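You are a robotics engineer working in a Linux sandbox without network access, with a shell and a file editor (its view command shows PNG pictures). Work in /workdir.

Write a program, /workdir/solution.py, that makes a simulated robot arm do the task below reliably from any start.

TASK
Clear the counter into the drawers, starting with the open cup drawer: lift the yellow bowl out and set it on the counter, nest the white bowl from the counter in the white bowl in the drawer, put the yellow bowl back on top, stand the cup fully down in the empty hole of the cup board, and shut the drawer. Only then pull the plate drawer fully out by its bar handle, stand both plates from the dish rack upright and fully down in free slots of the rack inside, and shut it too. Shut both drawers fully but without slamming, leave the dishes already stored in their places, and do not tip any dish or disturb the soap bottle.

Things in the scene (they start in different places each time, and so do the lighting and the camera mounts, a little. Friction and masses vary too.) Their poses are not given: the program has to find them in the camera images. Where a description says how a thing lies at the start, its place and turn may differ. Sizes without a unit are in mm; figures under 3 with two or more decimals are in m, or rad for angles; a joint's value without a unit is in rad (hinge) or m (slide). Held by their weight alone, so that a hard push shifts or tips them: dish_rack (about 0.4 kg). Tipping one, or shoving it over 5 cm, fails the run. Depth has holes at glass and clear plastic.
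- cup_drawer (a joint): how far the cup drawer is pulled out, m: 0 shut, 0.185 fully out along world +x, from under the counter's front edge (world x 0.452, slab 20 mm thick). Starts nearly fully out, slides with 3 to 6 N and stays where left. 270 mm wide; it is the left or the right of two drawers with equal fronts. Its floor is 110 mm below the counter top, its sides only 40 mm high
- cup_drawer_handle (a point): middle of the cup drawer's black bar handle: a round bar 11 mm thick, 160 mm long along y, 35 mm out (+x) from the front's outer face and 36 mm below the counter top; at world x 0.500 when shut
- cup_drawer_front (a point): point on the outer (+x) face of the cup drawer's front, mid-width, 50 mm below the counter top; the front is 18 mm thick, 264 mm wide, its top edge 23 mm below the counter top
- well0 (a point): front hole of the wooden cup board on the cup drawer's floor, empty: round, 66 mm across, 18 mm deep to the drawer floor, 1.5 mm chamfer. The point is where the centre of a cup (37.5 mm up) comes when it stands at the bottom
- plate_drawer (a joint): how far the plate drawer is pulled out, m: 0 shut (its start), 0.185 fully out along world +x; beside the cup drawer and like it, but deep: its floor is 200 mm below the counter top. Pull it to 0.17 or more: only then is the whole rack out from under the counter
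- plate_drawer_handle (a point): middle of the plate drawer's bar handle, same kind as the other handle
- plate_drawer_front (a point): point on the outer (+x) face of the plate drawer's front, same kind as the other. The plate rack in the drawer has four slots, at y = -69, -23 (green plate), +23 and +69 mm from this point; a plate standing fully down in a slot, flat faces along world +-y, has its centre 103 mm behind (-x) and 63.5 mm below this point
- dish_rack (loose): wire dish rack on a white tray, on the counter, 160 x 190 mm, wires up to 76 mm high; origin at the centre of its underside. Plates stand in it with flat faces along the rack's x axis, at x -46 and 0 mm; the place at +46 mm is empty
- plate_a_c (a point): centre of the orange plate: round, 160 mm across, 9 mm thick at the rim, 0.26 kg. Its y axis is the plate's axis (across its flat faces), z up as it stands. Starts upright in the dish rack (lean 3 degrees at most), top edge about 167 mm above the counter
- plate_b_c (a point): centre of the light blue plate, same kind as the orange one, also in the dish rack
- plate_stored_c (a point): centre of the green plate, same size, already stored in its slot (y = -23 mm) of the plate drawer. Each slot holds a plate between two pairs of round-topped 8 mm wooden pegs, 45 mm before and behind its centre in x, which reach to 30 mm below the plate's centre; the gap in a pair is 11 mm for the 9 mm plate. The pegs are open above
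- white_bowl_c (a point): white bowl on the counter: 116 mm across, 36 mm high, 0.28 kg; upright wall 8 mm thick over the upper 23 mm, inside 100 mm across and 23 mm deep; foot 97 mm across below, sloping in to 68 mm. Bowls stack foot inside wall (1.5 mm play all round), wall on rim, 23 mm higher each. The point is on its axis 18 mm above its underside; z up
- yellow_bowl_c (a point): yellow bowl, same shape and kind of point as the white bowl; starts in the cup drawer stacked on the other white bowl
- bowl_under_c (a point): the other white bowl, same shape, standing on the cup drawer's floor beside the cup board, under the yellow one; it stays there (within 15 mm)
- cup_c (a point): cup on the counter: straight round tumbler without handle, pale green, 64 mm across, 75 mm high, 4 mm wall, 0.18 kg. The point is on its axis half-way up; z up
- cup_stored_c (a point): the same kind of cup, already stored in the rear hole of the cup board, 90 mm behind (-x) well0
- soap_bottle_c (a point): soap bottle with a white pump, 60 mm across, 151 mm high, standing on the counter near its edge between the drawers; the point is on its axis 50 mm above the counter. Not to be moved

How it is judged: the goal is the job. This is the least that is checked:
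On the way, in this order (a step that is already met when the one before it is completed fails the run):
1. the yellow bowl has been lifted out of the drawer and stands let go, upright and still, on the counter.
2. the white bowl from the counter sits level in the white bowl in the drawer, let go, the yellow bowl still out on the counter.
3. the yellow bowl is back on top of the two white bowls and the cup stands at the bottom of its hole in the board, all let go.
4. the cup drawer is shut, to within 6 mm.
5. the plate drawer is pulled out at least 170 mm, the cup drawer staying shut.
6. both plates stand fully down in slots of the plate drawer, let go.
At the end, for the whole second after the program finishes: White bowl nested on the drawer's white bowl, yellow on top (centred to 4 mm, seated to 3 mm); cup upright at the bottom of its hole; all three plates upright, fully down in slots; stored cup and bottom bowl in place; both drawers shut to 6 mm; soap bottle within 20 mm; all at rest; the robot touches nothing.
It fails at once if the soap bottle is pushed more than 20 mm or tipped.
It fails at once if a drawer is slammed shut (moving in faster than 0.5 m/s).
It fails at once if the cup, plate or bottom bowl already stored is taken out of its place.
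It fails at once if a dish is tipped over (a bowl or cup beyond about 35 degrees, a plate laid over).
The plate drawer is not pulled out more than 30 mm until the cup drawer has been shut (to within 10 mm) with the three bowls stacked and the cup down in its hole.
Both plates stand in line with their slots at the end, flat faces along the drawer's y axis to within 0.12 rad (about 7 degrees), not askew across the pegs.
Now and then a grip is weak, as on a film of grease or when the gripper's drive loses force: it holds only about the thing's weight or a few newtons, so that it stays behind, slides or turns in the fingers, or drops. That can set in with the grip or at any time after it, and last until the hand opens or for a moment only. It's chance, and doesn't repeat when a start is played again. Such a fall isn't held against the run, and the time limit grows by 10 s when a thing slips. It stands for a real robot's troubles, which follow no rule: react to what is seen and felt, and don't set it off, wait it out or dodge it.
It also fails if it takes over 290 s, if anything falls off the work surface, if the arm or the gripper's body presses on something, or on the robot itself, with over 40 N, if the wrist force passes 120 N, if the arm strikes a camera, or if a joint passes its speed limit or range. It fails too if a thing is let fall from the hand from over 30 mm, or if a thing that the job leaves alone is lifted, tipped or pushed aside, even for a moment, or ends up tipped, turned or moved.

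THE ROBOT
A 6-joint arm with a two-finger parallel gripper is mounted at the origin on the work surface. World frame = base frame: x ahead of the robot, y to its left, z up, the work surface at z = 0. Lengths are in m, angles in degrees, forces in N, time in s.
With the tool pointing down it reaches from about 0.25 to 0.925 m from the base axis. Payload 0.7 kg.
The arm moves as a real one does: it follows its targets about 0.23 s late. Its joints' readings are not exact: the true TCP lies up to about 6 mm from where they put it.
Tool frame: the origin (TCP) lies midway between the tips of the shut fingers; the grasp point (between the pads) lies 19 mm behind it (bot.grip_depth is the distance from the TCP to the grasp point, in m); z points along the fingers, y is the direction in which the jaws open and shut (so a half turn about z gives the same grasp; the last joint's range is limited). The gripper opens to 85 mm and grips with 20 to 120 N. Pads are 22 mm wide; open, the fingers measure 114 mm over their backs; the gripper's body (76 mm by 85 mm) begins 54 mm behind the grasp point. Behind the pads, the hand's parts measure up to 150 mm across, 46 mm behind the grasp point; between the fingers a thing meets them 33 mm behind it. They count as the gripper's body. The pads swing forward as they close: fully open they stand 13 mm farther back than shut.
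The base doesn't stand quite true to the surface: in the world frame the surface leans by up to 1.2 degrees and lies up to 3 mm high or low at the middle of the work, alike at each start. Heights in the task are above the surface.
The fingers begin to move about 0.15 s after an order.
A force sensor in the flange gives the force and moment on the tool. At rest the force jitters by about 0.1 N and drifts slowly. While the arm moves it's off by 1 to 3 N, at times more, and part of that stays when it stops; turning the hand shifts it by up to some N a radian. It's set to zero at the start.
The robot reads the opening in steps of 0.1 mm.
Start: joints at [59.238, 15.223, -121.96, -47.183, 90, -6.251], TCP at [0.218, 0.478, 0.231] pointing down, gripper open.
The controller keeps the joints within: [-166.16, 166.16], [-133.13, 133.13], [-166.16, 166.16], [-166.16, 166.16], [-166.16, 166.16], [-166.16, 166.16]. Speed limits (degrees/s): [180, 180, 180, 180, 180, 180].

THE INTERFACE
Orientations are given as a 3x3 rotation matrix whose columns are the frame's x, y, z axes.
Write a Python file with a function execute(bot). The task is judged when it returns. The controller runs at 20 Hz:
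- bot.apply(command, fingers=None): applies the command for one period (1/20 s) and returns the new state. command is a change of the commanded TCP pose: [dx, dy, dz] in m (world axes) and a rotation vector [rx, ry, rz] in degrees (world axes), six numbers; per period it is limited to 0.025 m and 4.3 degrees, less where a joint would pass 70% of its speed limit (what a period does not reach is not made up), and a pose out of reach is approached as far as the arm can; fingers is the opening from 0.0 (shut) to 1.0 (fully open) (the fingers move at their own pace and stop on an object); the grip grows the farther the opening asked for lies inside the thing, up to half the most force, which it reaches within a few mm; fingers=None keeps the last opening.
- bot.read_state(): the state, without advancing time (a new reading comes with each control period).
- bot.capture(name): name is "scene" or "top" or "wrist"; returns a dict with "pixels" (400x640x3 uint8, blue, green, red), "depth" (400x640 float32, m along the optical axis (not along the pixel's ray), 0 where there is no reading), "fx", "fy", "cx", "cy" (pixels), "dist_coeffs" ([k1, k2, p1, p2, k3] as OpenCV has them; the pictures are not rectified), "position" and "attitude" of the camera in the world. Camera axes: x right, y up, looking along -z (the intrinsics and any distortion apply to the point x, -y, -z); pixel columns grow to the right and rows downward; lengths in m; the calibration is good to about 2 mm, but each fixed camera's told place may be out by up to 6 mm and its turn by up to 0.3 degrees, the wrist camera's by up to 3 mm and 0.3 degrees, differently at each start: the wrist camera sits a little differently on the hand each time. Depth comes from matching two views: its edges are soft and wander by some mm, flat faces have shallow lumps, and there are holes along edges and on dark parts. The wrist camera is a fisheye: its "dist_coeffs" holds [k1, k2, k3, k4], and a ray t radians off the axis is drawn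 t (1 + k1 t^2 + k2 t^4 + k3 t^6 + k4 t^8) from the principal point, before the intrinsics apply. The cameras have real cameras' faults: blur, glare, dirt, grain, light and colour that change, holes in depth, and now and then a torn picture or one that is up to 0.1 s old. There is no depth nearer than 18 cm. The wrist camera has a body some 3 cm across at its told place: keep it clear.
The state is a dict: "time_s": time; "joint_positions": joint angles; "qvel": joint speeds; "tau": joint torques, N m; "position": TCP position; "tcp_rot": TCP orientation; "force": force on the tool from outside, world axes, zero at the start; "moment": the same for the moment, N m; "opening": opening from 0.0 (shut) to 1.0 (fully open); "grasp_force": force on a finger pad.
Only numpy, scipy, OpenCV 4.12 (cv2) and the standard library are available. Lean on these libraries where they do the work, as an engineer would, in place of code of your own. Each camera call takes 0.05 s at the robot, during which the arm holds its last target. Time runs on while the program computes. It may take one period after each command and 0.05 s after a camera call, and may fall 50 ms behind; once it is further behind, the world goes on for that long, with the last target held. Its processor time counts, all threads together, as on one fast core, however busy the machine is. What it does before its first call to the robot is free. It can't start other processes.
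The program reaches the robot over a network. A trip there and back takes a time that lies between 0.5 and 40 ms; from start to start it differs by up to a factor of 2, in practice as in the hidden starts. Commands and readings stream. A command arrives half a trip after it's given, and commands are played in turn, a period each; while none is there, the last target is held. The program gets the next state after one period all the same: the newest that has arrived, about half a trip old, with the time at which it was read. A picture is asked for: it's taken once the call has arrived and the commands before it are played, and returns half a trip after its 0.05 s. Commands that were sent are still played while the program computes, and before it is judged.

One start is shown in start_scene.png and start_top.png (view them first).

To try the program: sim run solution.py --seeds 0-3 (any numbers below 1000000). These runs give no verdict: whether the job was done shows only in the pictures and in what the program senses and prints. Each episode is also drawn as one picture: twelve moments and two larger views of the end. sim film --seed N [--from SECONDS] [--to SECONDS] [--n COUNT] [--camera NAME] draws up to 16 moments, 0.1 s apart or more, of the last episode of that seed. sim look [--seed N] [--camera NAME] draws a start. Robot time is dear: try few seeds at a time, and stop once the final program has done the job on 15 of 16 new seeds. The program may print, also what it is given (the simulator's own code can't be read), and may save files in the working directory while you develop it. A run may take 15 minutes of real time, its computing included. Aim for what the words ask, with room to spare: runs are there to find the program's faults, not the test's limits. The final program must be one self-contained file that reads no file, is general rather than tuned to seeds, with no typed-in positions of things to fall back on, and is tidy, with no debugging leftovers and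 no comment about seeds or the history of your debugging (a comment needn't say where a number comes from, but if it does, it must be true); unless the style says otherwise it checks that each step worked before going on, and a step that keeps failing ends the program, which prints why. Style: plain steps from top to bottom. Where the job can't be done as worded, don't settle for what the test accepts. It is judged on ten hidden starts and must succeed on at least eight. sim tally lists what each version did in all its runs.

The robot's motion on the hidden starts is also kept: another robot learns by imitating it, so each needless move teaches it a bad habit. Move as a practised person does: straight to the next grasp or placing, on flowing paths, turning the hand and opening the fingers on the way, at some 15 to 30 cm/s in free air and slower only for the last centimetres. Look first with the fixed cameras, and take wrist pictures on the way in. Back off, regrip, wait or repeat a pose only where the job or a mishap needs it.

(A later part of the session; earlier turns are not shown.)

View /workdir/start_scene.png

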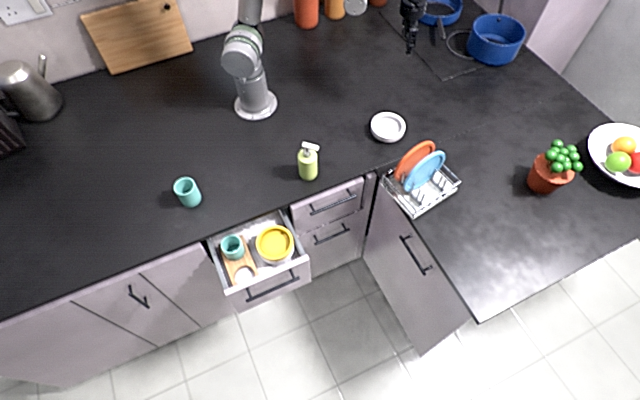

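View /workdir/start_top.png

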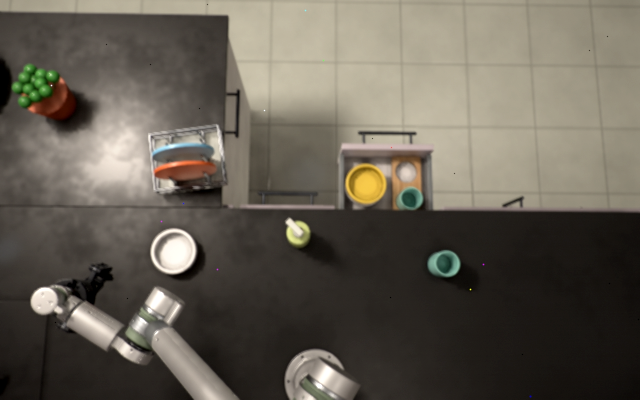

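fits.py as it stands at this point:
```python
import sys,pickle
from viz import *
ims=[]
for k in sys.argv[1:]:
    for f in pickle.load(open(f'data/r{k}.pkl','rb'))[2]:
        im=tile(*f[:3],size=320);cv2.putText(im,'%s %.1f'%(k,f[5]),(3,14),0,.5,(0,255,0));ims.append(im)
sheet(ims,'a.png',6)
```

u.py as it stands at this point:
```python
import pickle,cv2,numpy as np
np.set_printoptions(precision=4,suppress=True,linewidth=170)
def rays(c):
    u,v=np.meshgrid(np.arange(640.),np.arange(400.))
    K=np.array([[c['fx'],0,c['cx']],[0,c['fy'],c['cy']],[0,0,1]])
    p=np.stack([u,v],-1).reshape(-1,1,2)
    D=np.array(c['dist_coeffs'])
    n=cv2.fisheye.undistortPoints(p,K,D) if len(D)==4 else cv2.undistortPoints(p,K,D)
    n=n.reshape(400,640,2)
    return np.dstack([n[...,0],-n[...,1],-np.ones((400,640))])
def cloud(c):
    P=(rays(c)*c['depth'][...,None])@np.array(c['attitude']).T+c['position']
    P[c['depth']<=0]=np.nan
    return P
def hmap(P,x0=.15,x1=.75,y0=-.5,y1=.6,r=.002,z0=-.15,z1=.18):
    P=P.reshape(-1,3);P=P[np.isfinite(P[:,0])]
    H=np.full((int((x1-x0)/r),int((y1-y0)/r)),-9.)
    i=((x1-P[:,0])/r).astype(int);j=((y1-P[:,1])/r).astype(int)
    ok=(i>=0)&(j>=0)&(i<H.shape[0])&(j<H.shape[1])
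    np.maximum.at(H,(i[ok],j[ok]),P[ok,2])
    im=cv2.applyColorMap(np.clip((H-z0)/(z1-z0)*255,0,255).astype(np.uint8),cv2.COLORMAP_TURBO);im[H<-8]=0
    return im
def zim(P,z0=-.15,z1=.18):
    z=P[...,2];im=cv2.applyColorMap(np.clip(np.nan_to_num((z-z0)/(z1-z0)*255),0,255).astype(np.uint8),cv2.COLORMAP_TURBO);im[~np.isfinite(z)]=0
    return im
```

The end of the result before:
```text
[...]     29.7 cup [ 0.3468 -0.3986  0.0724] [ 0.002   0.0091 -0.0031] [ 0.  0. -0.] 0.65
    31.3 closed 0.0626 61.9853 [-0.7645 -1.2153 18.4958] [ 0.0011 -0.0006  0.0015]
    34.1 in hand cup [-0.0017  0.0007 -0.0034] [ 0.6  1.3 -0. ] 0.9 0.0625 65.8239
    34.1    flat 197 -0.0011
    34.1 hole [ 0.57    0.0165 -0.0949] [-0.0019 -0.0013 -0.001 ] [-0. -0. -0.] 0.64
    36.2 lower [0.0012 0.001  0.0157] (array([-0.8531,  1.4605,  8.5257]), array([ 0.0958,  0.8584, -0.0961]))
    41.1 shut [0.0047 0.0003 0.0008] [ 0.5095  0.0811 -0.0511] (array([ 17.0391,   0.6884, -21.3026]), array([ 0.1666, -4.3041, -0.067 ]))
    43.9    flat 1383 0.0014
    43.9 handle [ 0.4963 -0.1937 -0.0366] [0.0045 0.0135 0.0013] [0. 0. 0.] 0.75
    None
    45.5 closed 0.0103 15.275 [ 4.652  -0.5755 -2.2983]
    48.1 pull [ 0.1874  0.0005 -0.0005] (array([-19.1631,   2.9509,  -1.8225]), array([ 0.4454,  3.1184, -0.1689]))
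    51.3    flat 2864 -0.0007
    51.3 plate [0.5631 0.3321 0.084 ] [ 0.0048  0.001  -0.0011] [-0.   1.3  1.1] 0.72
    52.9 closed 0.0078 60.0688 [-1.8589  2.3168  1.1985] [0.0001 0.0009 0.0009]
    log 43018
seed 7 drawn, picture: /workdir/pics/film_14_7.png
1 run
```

View /workdir/pics/film_14_7.png

```bash
cd /workdir; python3 fits.py 43018; cat > b.py <<'E'
from u import *
log,shots,F=pickle.load(open('data/r43018.pkl','rb'))
W=[s[3] for s in shots if s[0]=='wrist']
c=lambda im:cv2.resize(im[90:300,200:440],None,fx=2.66,fy=2.66,interpolation=cv2.INTER_CUBIC)
T=[s[3] for s in shots if s[0]!='wrist'][-2:]
cv2.imwrite('b.png',np.vstack([np.hstack([c(w['pixels']) for w in W[-3:]]),np.hstack([c(zim(cloud(W[-3]),-.22,0)),c(np.roll(T[0]['pixels'],-70,1)),c(np.roll(T[1]['pixels'],(-60,70),(0,1)))])]))
E
python3 b.py
```

View /workdir/a.png

View /workdir/b.png

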